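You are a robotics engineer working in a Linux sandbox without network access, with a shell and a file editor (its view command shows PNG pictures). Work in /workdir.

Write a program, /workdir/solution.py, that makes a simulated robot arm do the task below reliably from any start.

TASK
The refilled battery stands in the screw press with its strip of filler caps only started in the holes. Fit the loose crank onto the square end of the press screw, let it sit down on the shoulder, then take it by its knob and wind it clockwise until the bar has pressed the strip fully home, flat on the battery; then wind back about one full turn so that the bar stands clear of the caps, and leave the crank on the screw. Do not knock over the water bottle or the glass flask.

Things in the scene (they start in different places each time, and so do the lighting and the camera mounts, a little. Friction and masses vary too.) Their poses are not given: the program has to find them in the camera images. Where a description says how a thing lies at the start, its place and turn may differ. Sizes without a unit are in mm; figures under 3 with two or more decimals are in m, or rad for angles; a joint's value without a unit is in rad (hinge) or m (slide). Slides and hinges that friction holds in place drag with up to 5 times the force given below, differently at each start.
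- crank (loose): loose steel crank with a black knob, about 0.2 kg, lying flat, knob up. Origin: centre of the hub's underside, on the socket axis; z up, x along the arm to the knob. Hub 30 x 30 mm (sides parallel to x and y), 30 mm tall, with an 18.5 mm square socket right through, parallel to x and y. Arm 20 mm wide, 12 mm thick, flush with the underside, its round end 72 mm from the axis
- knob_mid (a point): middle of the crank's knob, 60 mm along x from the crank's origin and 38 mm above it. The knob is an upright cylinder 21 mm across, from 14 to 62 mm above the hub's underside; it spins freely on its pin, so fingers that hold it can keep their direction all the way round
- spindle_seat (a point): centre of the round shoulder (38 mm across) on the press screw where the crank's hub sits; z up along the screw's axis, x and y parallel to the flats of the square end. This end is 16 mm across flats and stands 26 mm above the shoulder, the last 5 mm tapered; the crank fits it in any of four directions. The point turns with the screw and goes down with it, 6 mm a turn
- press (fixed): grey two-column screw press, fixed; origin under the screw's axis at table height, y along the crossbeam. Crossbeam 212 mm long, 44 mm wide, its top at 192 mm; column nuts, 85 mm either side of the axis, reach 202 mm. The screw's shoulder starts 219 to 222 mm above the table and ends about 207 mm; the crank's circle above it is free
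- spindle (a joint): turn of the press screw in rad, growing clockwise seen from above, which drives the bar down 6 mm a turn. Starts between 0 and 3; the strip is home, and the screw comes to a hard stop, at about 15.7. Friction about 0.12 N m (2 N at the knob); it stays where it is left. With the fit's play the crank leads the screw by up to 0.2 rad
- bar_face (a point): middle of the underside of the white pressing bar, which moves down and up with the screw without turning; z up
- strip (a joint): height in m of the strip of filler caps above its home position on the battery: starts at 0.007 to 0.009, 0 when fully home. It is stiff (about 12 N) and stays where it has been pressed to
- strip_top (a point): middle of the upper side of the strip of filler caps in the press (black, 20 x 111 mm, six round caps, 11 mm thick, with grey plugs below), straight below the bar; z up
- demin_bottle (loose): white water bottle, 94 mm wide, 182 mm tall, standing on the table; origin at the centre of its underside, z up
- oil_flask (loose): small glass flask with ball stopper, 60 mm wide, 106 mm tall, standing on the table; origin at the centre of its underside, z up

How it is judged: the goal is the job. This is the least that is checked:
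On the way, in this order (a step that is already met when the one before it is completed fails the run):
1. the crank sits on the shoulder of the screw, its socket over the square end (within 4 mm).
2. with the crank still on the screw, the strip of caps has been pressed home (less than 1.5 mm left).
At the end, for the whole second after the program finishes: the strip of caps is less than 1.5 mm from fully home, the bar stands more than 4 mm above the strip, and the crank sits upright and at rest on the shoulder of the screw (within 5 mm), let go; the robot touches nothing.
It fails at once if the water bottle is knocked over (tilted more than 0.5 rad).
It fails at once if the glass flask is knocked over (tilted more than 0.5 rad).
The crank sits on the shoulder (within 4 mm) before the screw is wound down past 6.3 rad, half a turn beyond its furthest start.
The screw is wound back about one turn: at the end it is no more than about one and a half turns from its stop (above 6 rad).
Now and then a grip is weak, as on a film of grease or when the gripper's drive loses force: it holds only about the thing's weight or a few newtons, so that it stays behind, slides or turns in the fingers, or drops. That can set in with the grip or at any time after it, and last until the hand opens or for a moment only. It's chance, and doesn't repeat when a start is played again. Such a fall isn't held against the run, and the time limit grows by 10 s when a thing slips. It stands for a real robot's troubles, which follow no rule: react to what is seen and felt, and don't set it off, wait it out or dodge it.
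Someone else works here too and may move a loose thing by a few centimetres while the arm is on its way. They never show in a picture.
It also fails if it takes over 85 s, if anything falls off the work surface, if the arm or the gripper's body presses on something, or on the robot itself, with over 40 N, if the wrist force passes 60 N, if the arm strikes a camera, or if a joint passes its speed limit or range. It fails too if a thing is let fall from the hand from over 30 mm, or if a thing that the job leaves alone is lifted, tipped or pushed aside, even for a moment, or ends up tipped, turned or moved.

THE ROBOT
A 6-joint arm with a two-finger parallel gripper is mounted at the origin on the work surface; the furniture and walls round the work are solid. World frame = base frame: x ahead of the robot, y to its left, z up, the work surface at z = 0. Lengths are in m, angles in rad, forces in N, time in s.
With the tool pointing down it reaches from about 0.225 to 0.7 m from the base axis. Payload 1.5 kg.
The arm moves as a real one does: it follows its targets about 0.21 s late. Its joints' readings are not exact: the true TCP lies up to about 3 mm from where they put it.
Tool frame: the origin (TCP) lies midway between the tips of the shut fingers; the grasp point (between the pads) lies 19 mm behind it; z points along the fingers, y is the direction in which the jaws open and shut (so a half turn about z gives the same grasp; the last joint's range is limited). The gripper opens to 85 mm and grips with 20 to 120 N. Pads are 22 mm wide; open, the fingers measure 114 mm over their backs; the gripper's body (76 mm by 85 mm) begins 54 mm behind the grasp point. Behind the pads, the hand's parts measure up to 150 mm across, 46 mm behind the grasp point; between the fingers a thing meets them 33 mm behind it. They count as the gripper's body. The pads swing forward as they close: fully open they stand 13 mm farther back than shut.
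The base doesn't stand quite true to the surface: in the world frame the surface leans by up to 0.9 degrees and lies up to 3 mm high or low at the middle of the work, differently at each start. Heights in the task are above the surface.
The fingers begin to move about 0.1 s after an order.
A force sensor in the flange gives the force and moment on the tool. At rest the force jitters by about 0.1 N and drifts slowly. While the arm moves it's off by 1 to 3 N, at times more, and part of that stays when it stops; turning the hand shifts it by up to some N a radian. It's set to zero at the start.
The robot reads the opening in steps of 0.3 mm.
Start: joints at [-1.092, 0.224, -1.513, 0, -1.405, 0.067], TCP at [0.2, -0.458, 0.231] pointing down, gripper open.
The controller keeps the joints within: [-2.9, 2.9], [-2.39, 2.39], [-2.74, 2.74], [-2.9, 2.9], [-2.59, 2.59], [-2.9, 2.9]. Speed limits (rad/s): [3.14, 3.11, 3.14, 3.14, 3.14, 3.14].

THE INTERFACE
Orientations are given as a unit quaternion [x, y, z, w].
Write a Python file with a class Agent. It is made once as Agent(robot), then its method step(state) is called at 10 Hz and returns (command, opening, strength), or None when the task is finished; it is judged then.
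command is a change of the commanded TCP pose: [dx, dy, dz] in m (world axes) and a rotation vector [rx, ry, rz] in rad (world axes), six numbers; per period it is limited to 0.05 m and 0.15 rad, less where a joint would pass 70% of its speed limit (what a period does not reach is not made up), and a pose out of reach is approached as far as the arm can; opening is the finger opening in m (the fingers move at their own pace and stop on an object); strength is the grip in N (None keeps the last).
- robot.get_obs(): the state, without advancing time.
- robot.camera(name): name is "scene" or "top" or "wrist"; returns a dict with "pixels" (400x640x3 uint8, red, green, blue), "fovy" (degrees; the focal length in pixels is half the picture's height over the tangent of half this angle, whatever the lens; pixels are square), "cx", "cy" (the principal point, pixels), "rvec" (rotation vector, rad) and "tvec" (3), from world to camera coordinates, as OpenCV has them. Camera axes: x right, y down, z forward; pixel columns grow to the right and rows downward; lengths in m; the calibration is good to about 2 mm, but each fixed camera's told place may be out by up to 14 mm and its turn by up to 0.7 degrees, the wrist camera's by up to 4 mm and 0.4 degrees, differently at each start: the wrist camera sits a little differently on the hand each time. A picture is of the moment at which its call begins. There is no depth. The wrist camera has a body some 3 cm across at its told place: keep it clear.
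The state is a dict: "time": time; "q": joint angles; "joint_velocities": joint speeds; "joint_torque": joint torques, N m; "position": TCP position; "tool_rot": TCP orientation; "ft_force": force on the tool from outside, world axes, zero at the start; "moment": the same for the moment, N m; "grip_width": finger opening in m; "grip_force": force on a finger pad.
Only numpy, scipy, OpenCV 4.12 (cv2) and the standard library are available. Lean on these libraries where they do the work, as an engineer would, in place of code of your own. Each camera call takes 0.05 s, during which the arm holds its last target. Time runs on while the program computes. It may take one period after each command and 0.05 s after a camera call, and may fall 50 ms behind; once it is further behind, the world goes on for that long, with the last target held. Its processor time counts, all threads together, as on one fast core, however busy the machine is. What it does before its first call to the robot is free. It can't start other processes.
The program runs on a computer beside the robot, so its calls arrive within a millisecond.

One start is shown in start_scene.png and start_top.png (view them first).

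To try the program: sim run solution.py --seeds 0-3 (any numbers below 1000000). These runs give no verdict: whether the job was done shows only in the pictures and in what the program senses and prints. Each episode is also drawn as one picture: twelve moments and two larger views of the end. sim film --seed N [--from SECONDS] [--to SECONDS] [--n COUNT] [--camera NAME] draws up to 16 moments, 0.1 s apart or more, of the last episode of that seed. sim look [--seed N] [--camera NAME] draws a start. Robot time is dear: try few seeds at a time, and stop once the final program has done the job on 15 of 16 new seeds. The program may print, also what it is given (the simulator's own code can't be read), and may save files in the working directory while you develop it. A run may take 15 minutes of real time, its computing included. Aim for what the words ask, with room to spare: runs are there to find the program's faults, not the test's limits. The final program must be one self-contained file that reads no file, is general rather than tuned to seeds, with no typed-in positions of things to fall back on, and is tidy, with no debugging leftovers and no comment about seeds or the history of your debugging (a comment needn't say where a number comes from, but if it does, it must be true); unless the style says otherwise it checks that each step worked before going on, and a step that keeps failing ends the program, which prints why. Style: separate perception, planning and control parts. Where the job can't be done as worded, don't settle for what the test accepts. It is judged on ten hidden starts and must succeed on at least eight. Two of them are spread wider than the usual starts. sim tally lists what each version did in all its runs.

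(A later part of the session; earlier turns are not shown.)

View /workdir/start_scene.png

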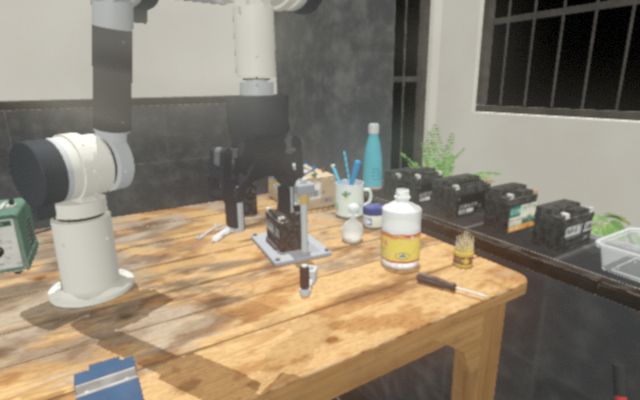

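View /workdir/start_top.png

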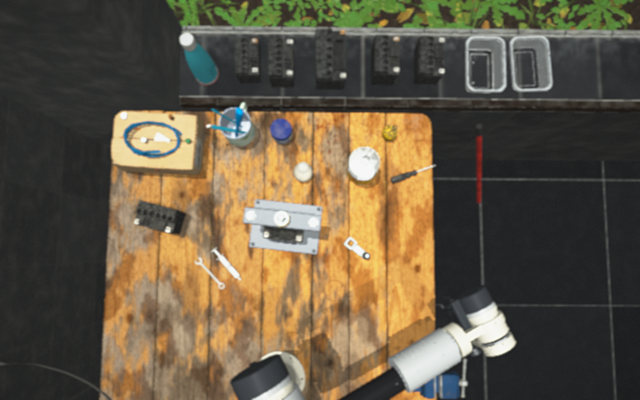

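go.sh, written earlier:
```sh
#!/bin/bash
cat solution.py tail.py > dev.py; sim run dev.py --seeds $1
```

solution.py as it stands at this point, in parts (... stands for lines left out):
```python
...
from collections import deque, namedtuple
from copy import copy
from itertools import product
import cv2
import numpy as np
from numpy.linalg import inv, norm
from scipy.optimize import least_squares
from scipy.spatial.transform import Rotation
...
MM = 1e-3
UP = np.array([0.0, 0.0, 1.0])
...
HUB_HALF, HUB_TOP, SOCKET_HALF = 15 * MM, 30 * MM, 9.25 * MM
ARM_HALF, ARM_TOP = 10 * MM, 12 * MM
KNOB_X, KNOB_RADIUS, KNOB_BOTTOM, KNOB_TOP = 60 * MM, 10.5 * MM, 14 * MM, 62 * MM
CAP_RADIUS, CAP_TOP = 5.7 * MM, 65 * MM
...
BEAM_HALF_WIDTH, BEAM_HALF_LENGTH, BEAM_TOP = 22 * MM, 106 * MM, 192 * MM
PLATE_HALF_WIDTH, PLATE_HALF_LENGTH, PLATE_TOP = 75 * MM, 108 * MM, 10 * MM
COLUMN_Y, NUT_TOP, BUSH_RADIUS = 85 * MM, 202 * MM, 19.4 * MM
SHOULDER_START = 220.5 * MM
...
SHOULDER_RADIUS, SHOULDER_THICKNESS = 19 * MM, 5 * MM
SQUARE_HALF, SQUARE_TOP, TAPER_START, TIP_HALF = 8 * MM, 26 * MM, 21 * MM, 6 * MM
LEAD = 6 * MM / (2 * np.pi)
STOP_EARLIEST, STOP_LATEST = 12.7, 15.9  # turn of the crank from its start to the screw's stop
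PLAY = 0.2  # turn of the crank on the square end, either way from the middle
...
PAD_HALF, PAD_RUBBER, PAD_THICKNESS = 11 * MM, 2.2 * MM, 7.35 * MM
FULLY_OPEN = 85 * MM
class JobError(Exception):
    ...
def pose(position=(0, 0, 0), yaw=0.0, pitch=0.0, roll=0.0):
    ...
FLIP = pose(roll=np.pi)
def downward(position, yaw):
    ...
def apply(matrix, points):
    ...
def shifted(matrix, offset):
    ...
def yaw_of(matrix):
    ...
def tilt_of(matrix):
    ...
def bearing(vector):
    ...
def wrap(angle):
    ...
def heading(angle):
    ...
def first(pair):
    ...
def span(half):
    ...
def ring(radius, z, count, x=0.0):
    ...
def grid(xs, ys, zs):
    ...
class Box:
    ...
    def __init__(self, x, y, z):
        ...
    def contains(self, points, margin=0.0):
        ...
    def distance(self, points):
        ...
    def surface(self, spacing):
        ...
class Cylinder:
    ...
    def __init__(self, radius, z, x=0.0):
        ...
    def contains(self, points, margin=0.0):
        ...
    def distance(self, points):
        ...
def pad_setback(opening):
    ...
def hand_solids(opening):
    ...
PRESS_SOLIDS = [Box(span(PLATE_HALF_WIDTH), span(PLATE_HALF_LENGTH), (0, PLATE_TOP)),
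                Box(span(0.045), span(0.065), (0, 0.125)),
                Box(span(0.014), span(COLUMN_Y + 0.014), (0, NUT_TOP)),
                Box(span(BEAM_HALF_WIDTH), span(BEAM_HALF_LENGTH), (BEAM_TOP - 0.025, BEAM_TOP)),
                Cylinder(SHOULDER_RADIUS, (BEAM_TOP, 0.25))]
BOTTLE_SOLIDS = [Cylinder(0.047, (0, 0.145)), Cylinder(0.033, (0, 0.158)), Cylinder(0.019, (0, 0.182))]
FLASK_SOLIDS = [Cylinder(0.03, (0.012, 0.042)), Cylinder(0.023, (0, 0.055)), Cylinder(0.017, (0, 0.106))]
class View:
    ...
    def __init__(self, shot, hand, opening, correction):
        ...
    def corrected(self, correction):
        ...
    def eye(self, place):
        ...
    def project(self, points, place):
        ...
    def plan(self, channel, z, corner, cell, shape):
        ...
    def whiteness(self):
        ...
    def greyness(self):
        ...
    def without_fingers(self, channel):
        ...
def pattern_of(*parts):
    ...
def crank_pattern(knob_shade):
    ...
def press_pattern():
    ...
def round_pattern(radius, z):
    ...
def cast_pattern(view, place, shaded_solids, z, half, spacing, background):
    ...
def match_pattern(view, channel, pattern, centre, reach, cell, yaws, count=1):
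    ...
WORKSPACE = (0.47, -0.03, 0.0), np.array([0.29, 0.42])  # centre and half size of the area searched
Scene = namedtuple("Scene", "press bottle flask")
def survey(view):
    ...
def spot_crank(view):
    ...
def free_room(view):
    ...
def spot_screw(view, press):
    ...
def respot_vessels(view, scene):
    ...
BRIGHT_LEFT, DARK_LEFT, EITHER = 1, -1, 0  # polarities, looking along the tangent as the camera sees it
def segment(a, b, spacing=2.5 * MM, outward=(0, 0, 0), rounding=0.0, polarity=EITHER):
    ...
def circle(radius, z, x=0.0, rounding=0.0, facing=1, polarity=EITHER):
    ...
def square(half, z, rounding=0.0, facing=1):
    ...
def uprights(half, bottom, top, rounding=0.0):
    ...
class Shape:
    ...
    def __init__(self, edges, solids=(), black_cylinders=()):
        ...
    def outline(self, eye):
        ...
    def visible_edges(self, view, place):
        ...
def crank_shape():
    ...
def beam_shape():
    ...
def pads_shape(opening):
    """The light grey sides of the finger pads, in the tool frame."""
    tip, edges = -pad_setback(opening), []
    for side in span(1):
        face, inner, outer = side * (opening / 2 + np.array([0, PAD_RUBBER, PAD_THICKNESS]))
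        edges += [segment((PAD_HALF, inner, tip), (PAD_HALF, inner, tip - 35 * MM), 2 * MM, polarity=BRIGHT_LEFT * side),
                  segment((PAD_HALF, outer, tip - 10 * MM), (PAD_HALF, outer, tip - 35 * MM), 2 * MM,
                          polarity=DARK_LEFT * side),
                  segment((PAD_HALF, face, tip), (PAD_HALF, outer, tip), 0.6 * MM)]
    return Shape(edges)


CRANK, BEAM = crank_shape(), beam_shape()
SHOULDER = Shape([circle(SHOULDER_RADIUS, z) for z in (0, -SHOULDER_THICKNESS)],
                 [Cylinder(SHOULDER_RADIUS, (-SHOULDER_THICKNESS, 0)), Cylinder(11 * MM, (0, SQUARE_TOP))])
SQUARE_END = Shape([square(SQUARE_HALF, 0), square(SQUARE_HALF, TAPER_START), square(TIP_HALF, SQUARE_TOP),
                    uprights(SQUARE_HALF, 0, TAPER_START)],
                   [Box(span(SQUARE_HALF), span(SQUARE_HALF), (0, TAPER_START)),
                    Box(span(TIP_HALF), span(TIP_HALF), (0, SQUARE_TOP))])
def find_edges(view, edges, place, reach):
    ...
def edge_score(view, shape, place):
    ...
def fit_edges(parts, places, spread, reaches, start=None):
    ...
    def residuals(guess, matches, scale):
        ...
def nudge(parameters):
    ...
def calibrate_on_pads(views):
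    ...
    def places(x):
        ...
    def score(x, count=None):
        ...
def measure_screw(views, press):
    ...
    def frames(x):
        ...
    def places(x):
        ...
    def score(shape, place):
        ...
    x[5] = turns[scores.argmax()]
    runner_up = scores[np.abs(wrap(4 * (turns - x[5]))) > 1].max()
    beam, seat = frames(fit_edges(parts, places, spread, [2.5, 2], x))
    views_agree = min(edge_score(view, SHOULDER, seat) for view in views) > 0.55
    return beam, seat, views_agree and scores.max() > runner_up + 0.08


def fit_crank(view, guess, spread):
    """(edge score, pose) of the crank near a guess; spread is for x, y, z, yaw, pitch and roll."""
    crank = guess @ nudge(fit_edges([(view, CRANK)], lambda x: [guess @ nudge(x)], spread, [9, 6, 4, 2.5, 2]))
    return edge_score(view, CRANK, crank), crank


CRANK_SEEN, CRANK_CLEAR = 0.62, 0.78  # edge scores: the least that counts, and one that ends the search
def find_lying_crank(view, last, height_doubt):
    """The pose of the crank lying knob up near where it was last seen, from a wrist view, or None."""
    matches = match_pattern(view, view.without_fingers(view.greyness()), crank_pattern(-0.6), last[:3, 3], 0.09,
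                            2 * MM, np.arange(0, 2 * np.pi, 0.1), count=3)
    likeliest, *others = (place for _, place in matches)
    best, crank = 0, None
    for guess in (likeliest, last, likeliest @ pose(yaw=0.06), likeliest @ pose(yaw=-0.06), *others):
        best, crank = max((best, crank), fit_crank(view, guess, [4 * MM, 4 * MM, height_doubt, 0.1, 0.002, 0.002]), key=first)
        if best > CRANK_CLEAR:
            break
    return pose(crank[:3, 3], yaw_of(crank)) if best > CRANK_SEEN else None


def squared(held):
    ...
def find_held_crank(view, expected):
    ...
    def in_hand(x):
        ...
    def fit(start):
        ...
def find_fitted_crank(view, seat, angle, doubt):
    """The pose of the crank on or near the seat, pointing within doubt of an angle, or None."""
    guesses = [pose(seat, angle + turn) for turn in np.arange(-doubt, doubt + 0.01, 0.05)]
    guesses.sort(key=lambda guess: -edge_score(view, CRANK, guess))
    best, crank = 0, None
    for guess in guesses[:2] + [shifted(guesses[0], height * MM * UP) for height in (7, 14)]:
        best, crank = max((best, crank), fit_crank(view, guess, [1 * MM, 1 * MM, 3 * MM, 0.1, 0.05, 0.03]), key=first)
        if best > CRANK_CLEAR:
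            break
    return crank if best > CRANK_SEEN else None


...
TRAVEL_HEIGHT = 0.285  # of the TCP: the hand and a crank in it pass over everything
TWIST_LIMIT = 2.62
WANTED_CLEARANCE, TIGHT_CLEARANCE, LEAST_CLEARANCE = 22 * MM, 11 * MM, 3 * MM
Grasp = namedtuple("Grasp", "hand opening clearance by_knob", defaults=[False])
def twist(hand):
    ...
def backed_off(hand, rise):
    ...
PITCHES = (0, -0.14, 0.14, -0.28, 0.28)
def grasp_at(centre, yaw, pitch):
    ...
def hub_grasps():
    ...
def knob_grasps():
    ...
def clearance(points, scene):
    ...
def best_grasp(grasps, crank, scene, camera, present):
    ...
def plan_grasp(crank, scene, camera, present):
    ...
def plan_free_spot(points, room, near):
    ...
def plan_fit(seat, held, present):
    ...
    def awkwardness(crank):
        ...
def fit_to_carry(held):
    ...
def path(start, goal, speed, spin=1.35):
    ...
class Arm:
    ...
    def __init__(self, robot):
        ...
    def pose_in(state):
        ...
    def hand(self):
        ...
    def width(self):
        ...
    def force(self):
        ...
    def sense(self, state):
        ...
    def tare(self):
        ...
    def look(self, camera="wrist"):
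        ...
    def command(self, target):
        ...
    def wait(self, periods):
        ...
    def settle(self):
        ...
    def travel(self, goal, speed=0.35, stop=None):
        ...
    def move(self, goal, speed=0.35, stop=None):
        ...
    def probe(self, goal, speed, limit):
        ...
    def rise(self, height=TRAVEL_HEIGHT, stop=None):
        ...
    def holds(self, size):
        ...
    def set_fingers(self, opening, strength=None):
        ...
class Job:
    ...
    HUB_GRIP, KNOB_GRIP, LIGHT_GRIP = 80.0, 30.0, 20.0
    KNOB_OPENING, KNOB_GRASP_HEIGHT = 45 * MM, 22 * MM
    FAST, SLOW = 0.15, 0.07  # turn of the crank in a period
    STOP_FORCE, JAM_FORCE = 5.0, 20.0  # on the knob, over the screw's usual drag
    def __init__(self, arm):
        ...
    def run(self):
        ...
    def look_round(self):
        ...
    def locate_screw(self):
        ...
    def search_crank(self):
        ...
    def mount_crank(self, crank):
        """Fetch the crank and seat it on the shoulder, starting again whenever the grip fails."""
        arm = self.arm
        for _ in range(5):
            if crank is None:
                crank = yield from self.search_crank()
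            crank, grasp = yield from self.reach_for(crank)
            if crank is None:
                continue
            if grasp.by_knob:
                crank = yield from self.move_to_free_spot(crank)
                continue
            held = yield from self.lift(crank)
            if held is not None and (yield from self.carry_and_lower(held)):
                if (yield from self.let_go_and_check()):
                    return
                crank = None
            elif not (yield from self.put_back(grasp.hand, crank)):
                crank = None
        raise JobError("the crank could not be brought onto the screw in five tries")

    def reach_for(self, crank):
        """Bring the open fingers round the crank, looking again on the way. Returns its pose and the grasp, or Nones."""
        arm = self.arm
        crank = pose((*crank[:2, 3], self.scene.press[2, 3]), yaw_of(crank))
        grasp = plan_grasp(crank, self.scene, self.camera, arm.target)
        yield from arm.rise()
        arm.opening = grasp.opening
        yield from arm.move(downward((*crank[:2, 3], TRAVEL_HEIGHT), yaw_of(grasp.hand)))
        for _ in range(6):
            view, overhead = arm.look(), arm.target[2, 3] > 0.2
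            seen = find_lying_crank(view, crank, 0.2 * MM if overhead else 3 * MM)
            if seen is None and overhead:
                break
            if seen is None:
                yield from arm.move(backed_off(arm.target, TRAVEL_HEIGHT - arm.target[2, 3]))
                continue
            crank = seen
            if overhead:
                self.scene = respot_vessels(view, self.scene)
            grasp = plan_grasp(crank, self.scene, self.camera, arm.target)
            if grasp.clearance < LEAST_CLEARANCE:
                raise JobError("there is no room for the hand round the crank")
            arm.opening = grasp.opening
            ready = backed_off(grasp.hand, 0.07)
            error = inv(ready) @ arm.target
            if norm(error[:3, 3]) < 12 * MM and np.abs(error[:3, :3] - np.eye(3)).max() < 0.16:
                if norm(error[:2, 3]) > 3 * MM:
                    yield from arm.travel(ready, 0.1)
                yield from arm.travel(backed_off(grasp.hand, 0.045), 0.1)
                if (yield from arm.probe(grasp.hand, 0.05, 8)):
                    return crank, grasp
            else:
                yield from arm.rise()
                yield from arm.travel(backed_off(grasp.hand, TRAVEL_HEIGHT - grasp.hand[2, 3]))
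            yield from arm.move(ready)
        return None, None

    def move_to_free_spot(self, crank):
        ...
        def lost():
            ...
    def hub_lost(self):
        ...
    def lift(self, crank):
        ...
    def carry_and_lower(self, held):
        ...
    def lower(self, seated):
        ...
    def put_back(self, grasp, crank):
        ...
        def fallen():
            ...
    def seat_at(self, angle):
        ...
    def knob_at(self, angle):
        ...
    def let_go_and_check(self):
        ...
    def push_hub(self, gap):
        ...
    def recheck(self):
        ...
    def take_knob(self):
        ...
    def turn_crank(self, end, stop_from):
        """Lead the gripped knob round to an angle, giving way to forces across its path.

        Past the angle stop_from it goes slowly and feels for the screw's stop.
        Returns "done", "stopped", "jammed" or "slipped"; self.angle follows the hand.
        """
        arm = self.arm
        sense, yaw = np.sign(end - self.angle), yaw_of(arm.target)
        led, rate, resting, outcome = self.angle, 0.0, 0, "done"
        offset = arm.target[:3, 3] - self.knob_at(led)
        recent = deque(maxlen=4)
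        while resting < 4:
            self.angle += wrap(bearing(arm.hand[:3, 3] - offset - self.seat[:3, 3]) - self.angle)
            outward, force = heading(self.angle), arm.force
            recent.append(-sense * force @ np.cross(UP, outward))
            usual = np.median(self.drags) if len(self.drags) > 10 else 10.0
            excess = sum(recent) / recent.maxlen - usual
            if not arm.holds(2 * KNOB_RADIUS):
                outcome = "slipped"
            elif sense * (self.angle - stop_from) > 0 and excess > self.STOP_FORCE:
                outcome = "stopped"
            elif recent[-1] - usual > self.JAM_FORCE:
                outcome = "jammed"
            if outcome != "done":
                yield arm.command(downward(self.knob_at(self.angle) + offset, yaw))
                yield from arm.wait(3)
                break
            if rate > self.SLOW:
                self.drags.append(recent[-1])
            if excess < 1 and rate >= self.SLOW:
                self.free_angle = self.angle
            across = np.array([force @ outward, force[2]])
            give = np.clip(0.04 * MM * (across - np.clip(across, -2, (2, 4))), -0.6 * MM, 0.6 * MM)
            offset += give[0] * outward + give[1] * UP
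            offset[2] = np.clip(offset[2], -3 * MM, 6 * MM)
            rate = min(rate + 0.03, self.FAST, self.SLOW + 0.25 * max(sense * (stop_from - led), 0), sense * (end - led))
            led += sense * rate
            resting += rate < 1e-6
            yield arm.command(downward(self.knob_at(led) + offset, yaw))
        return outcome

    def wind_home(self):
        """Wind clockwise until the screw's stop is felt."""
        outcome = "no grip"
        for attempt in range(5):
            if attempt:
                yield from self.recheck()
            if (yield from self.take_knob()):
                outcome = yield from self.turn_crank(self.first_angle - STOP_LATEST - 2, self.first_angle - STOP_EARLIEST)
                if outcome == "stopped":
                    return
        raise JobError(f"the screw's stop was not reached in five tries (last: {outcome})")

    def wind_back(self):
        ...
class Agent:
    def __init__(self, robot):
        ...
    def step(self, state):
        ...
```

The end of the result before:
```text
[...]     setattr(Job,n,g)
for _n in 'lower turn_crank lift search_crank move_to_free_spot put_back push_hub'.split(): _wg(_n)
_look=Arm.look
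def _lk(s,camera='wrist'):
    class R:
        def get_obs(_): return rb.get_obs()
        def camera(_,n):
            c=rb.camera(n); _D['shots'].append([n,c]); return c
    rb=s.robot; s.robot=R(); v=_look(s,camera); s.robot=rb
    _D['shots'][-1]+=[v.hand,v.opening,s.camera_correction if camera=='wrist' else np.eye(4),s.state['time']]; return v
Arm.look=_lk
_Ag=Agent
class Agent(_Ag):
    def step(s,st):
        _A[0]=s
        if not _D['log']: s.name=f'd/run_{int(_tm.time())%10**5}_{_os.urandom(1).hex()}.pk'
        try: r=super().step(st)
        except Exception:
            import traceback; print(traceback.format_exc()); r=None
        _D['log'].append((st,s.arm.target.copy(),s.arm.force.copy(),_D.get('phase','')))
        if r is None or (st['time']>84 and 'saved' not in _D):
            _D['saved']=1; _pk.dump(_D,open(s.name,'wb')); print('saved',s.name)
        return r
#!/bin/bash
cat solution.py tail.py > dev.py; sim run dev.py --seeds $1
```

```bash
cd /workdir && awk 'length>120{print FILENAME":"FNR": "length}' solution.py; python3 -m pyflakes solution.py 2>&1 | head; python3 - <<'E'
import re,ast
s=open('solution.py').read()
t=ast.parse(s)
names=set()
for n in ast.walk(t):
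    if isinstance(n,(ast.FunctionDef,ast.ClassDef)): names.add(n.name)
    if isinstance(n,ast.Name) and isinstance(n.ctx,ast.Store): names.add(n.id)
    if isinstance(n,ast.Attribute) and isinstance(n.ctx,ast.Store): names.add(n.attr)
for n in sorted(names):
    if len(re.findall(r'\b'+n+r'\b',s))<2: print('once',n)
E
cat ed.py; sim tally | tail -30
```

```text
solution.py:488: 121
solution.py:630: 126
solution.py:998: 121
solution.py:1240: 121
solution.py:1253: 122
solution.py:978:9: local variable 'arm' is assigned to but never used
once Agent
s=open('solution.py').read()
def rep(a,b):
    global s
    assert s.count(a)>=1,a
    s=s.replace(a,b)
def between(a,b,new):
    global s
    i=s.index(a); j=s.index(b,i); s=s[:i]+new+s[j:]
def save(): open('solution.py','w').write(s)
version 1, probe.py: 2 runs, on seeds 0-1; peak wrist force 0 N, highest fall 0 mm, largest shift of a thing to be left alone 0 mm
version 2, probe.py: 1 runs, on seeds 0; peak wrist force 1 N, highest fall 0 mm, largest shift of a thing to be left alone 0 mm
version 3, dev.py: 1 runs, on seeds 0; peak wrist force 1 N, highest fall 0 mm, largest shift of a thing to be left alone 0 mm
version 4, dev.py: 1 runs, on seeds 0; peak wrist force 22 N, highest fall 0 mm, largest shift of a thing to be left alone 0 mm
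version 5, dev.py: 1 runs, on seeds 0; peak wrist force 19 N, highest fall 0 mm, largest shift of a thing to be left alone 0 mm
version 6, dev.py: 2 runs, on seeds 0-1; peak wrist force 28 N, highest fall 0 mm, largest shift of a thing to be left alone 0 mm
version 7, dev.py: 4 runs, on seeds 2-5; peak wrist force 30 N, highest fall 0 mm, largest shift of a thing to be left alone 0 mm
version 8, dev.py: 6 runs, on seeds 6-11; peak wrist force 42 N, highest fall 0 mm, largest shift of a thing to be left alone 0 mm
version 9, dev.py: 4 runs, on seeds 6-7,9,11; peak wrist force 15 N, highest fall 0 mm, largest shift of a thing to be left alone 0 mm
version 10, dev.py: 4 runs, on seeds 6-7,9,11; peak wrist force 32 N, highest fall 0 mm, largest shift of a thing to be left alone 0 mm
version 11, dev.py: 6 runs, on seeds 6,14,16,21-22,29; peak wrist force 28 N, highest fall 0 mm, largest shift of a thing to be left alone 0 mm
The program as it stands hasn't run.
```

```bash
cd /workdir && python3 - <<'E'
from ed import *
rep("""        edges += [segment((PAD_HALF, inner, tip), (PAD_HALF, inner, tip - 35 * MM), 2 * MM, polarity=BRIGHT_LEFT * side),
""","""        edges += [segment((PAD_HALF, inner, tip), (PAD_HALF, inner, tip - 35 * MM), 2 * MM,
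                          polarity=BRIGHT_LEFT * side),
""")
rep("""    best, crank = 0, None
    for guess in (likeliest, last,""","""    best, crank, spread = 0, None, [4 * MM, 4 * MM, height_doubt, 0.1, 0.002, 0.002]
    for guess in (likeliest, last,""")
rep("fit_crank(view, guess, [4 * MM, 4 * MM, height_doubt, 0.1, 0.002, 0.002])","fit_crank(view, guess, spread)")
rep('''"""Bring the open fingers round the crank, looking again on the way. Returns its pose and the grasp, or Nones."""''','''"""Bring the open fingers round the crank, looking again on the way. Returns (its pose, grasp) or Nones."""''')
rep('''starting again whenever the grip fails."""
        arm = self.arm
''','''starting again whenever the grip fails."""
''')
rep("""            rate = min(rate + 0.03, self.FAST, self.SLOW + 0.25 * max(sense * (stop_from - led), 0), sense * (end - led))
""","""            braked = self.SLOW + 0.25 * max(sense * (stop_from - led), 0)
            rate = min(rate + 0.03, self.FAST, braked, sense * (end - led))
""")
rep("""        outcome = "no grip"
""","""        earliest, latest = self.first_angle - STOP_EARLIEST, self.first_angle - STOP_LATEST
        outcome = "no grip"
""")
rep("self.turn_crank(self.first_angle - STOP_LATEST - 2, self.first_angle - STOP_EARLIEST)","self.turn_crank(latest - 2, earliest)")
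save()
E
awk 'length>120{print FILENAME":"FNR": "length}' solution.py; python3 -m pyflakes solution.py; ./go.sh 100-103
```

```text
seed 100: ran (44.19 s, 1.14 s of it while the program computed)
  peaks (forces smoothed over 0.04 s; joint_speed as a share of its limit): {'wrist_N': 17.65, 'joint_speed': 0.5}
  printed:
    4.6 measure_screw ([514.  120.1  -6.92 -0.27  0.   0. ], [514.  120.1 214.21 -0.75  0.   0. ], True) sc=0.94 n=62 sq 0.78 med 0.49 s0mod 0.48 cpu=0.22
    7.9 find_lying_crank [ 600.31 -172.81  -6.86  1.62  0.   0. ] sc=0.91 n=1  cpu=0.10
    9.7 find_lying_crank [ 600.52 -172.19  -4.83  1.62  0.   0. ] sc=0.84 n=1  cpu=0.10
    12.8 find_held_crank [-3.68 0.  8.84 -0.  -0.01 -0. ] sc=0.79 n=1  cpu=0.06
    11.6 - 12.8 JOB lift [-3.68 0.  8.84 -0.  -0.01 -0. ]  w=28.5 g=81
    15.6 find_held_crank [-3.82 -0.  8.87 -0.  -0.02 -0. ] sc=0.79 n=1  cpu=0.06
    15.6 - 18.2 JOB lower 0.002 turned 0.00 free 0.82 drag 0.0 w=28.5 g=84
    19.5 find_fitted_crank [513.14 117.52 212.37  0.8  0.04 -0.01] sc=0.81 n=26 rel [-0.87 -2.58 -1.84] cpu=0.21
    22.2 - 35.0 JOB turn_crank stopped turned 15.09 free 14.30 drag 3.1 w=20.1 g=31
    35.0 - 40.7 JOB turn_crank done turned 7.67 free 7.94 drag 3.2 w=20.1 g=31
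    42.0 find_fitted_crank [513.97 120.27 207.92 -0.64  0.01 -0.02] sc=0.88 n=26 rel [-0.03  0.17  1.04] cpu=0.20
    saved d/run_21887_37.pk
seed 101: ran (42.96 s, 1.11 s of it while the program computed)
  peaks (forces smoothed over 0.04 s; joint_speed as a share of its limit): {'wrist_N': 16.49, 'joint_speed': 0.4}
  printed:
    4.8 measure_screw ([609.46 90.44 -8.97  0.06  0.   0. ], [609.46 90.44 213.42  0.28  0.   0. ], True) sc=0.92 n=62 sq 0.79 med 0.50 s0mod 1.35 cpu=0.23
    7.6 find_lying_crank [ 508.04 -102.75  -8.82  -2.32  0.   0. ] sc=0.90 n=1  cpu=0.11
    9.5 find_lying_crank [ 508.08 -102.21  -5.85  -2.32  0.   0. ] sc=0.85 n=1  cpu=0.11
    12.6 find_held_crank [-4.9 -0.  8.71 0.  -0.01 -0. ] sc=0.81 n=1  cpu=0.05
    11.4 - 12.6 JOB lift [-4.9 -0.  8.71 0.  -0.01 -0. ]  w=28.5 g=80
    15.1 find_held_crank [-4.84 -0.  8.64 0.  -0.01 -0. ] sc=0.79 n=1  cpu=0.06
    15.1 - 17.8 JOB lower 0.001 turned 0.00 free -1.29 drag 0.0 w=28.5 g=82
    19.0 find_fitted_crank [609.48 89.96 213.19 -1.3  0.  -0.01] sc=0.81 n=26 rel [ 0.02 -0.48 -0.24] cpu=0.20
    21.7 - 33.6 JOB turn_crank stopped turned 14.37 free 13.34 drag 3.2 w=20.1 g=31
    33.6 - 39.4 JOB turn_crank done turned 6.67 free 6.88 drag 3.2 w=20.1 g=31
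    40.9 find_fitted_crank [609.76 90.27 206.4  -1.69  0.01  0.01] sc=0.84 n=26 rel [ 0.3  -0.17 -0.66] cpu=0.21
    saved d/run_21887_be.pk
seed 102: ran (45.59 s, 1.44 s of it while the program computed)
  peaks (forces smoothed over 0.04 s; joint_speed as a share of its limit): {'wrist_N': 19.63, 'joint_speed': 0.49}; upsets: ['crank was moved 26 mm at 7.8 s']
  printed:
    4.8 measure_screw ([564.47 105.52 -5.82 -0.11  0.   0. ], [564.47 105.52 214.98  0.05  0.   0. ], True) sc=0.87 n=62 sq 0.74 med 0.48 s0mod 1.41 cpu=0.24
    7.1 find_lying_crank [ 558.59 -109.69  -6.02  -2.91  0.   0. ] sc=0.92 n=1  cpu=0.11
    8.9 find_lying_crank None sc=0.48 n=6  cpu=0.34
    10.7 find_lying_crank [ 533.7 -101.11  -6.15  -2.91  0.   0. ] sc=0.94 n=1  cpu=0.09
    12.6 find_lying_crank [ 533.65 -100.11  -6.96  -2.91  0.   0. ] sc=0.89 n=1  cpu=0.10
    15.8 find_held_crank [ 3.66 0.  7.96 3.14 0.03 -0. ] sc=0.87 n=1  cpu=0.04
    14.6 - 15.8 JOB lift [ 3.66 0.  7.96 3.14 0.03 -0. ]  w=28.8 g=80
    18.3 find_held_crank [ 3.68 0.  7.8  3.14 0.03 -0. ] sc=0.86 n=1  cpu=0.05
    18.3 - 20.9 JOB lower 0.000 turned 0.00 free -3.09 drag 0.0 w=28.8 g=81
    22.5 find_fitted_crank [564.85 105.47 214.32 -3.09 -0.03  0. ] sc=0.86 n=26 rel [ 0.38 -0.05 -0.67] cpu=0.19
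    24.9 - 36.5 JOB turn_crank stopped turned 14.25 free 13.38 drag 3.0 w=20.1 g=32
    36.5 - 42.2 JOB turn_crank done turned 6.75 free 6.96 drag 3.1 w=20.1 g=31
    43.5 find_fitted_crank [564.88 106.28 208.47  2.72 -0.01  0.01] sc=0.85 n=26 rel [ 0.4   0.75 -0.06] cpu=0.20
    saved d/run_21887_c0.pk
seed 103: ran (48.96 s, 1.16 s of it while the program computed)
  peaks (forces smoothed over 0.04 s; joint_speed as a share of its limit): {'wrist_N': 24.55, 'joint_speed': 0.4}; upsets: ['crank was moved 18 mm at 7.9 s']
  printed:
    4.7 measure_screw ([583.75 59.69 -6.72 -0.09  0.   0. ], [583.75 59.69 216.38 -0.49  0.   0. ], True) sc=0.92 n=62 sq 0.88 med 0.44 s0mod 0.39 cpu=0.22
    7.1 find_lying_crank [ 391.99 -240.43  -6.83  -0.57  0.   0. ] sc=0.90 n=1  cpu=0.11
    9.0 find_lying_crank [ 392.44 -257.62  -7.36  -0.57  0.   0. ] sc=0.90 n=1  cpu=0.10
    11.6 find_lying_crank [ 392.2 -257.53  -7.34  -0.57  0.   0. ] sc=0.89 n=1  cpu=0.12
    14.7 find_held_crank [-3.95 -0.  8.44 -0.  -0.01 -0. ] sc=0.81 n=1  cpu=0.05
    13.5 - 14.7 JOB lift [-3.95 -0.  8.44 -0.  -0.01 -0. ]  w=28.5 g=79
    17.5 find_held_crank [-3.88 -0.  8.39 -0.  -0.01 -0. ] sc=0.76 n=1  cpu=0.05
    17.5 - 20.3 JOB lower 0.000 turned 0.00 free -0.49 drag 0.0 w=28.8 g=82
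    21.6 find_fitted_crank [583.44 59.42 217.13 -0.49  0.07 -0.01] sc=0.82 n=26 rel [-0.32 -0.28  0.75] cpu=0.21
    24.4 - 39.9 JOB turn_crank stopped turned 16.96 free 15.94 drag 3.2 w=20.1 g=32
    39.9 - 45.7 JOB turn_crank done turned 9.31 free 9.52 drag 3.2 w=20.1 g=32
    46.9 find_fitted_crank [583.67 60.34 206.57  2.76 -0.02  0. ] sc=0.83 n=26 rel [-0.09  0.65 -0.92] cpu=0.20
    saved d/run_21887_f5.pk
seed 100 drawn, picture: /workdir/pics/film_36_100.png
seed 101 drawn, picture: /workdir/pics/film_36_101.png
seed 102 drawn, picture: /workdir/pics/film_36_102.png
seed 103 drawn, picture: /workdir/pics/film_36_103.png
4 run
```

View /workdir/pics/film_36_103.png

```bash
cd /workdir && sim film --help 2>&1 | head -20; sim film --seed 103 --from 24 --to 48.9 --n 4 --camera scene
```

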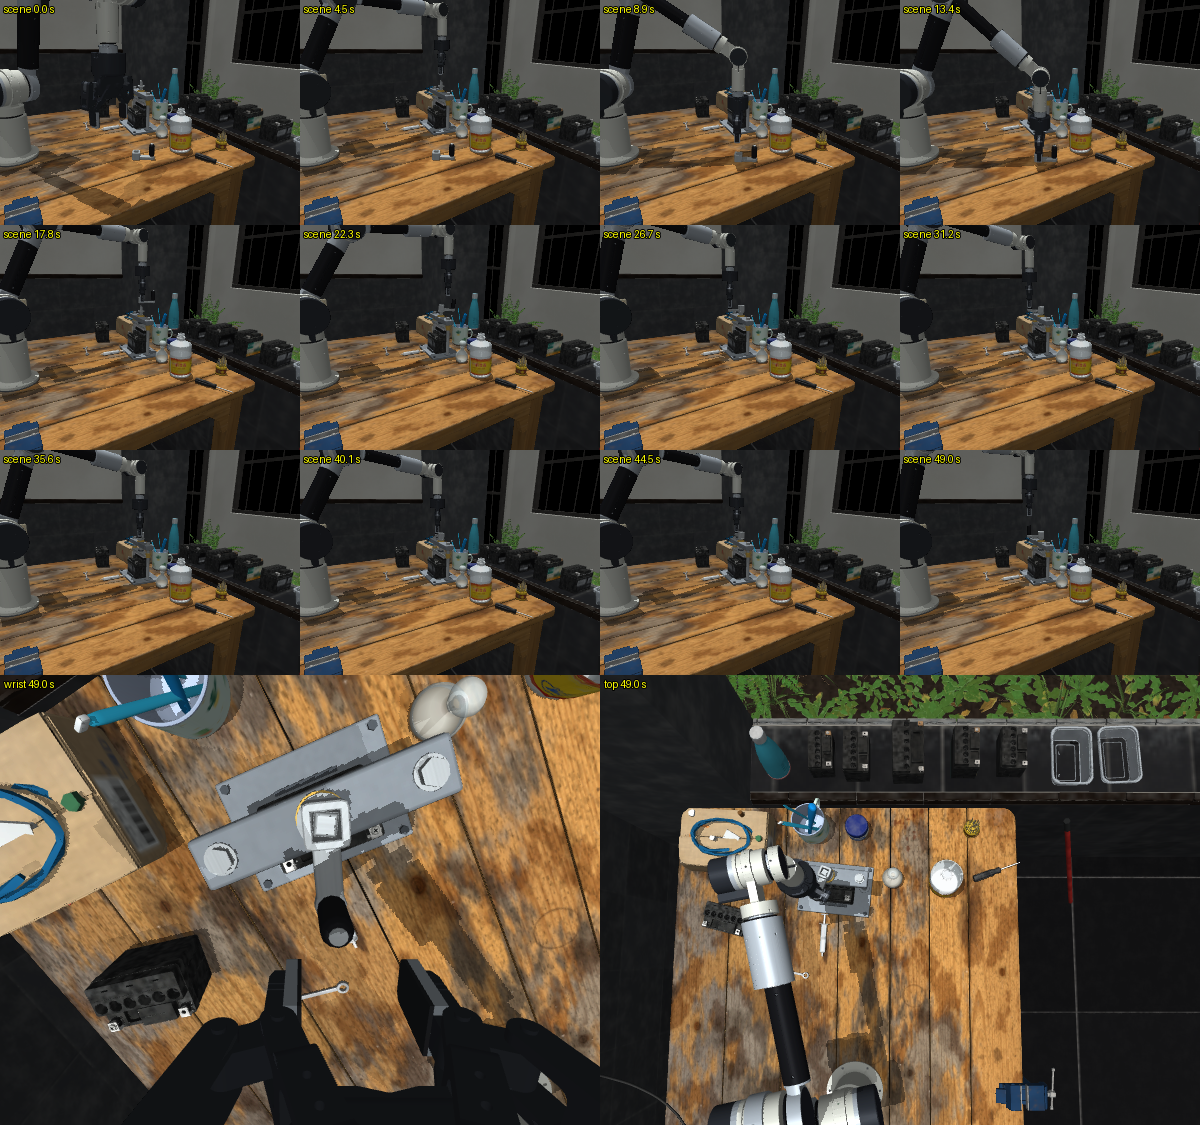

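```text
usage: sim film [-h] [--seed SEED] [--from START] [--to STOP] [--n N]
                [--camera CAMERA]

options:
  -h, --help       show this help message and exit
  --seed SEED
  --from START
  --to STOP
  --n N
  --camera CAMERA
picture: /workdir/pics/part_1_103.png
```

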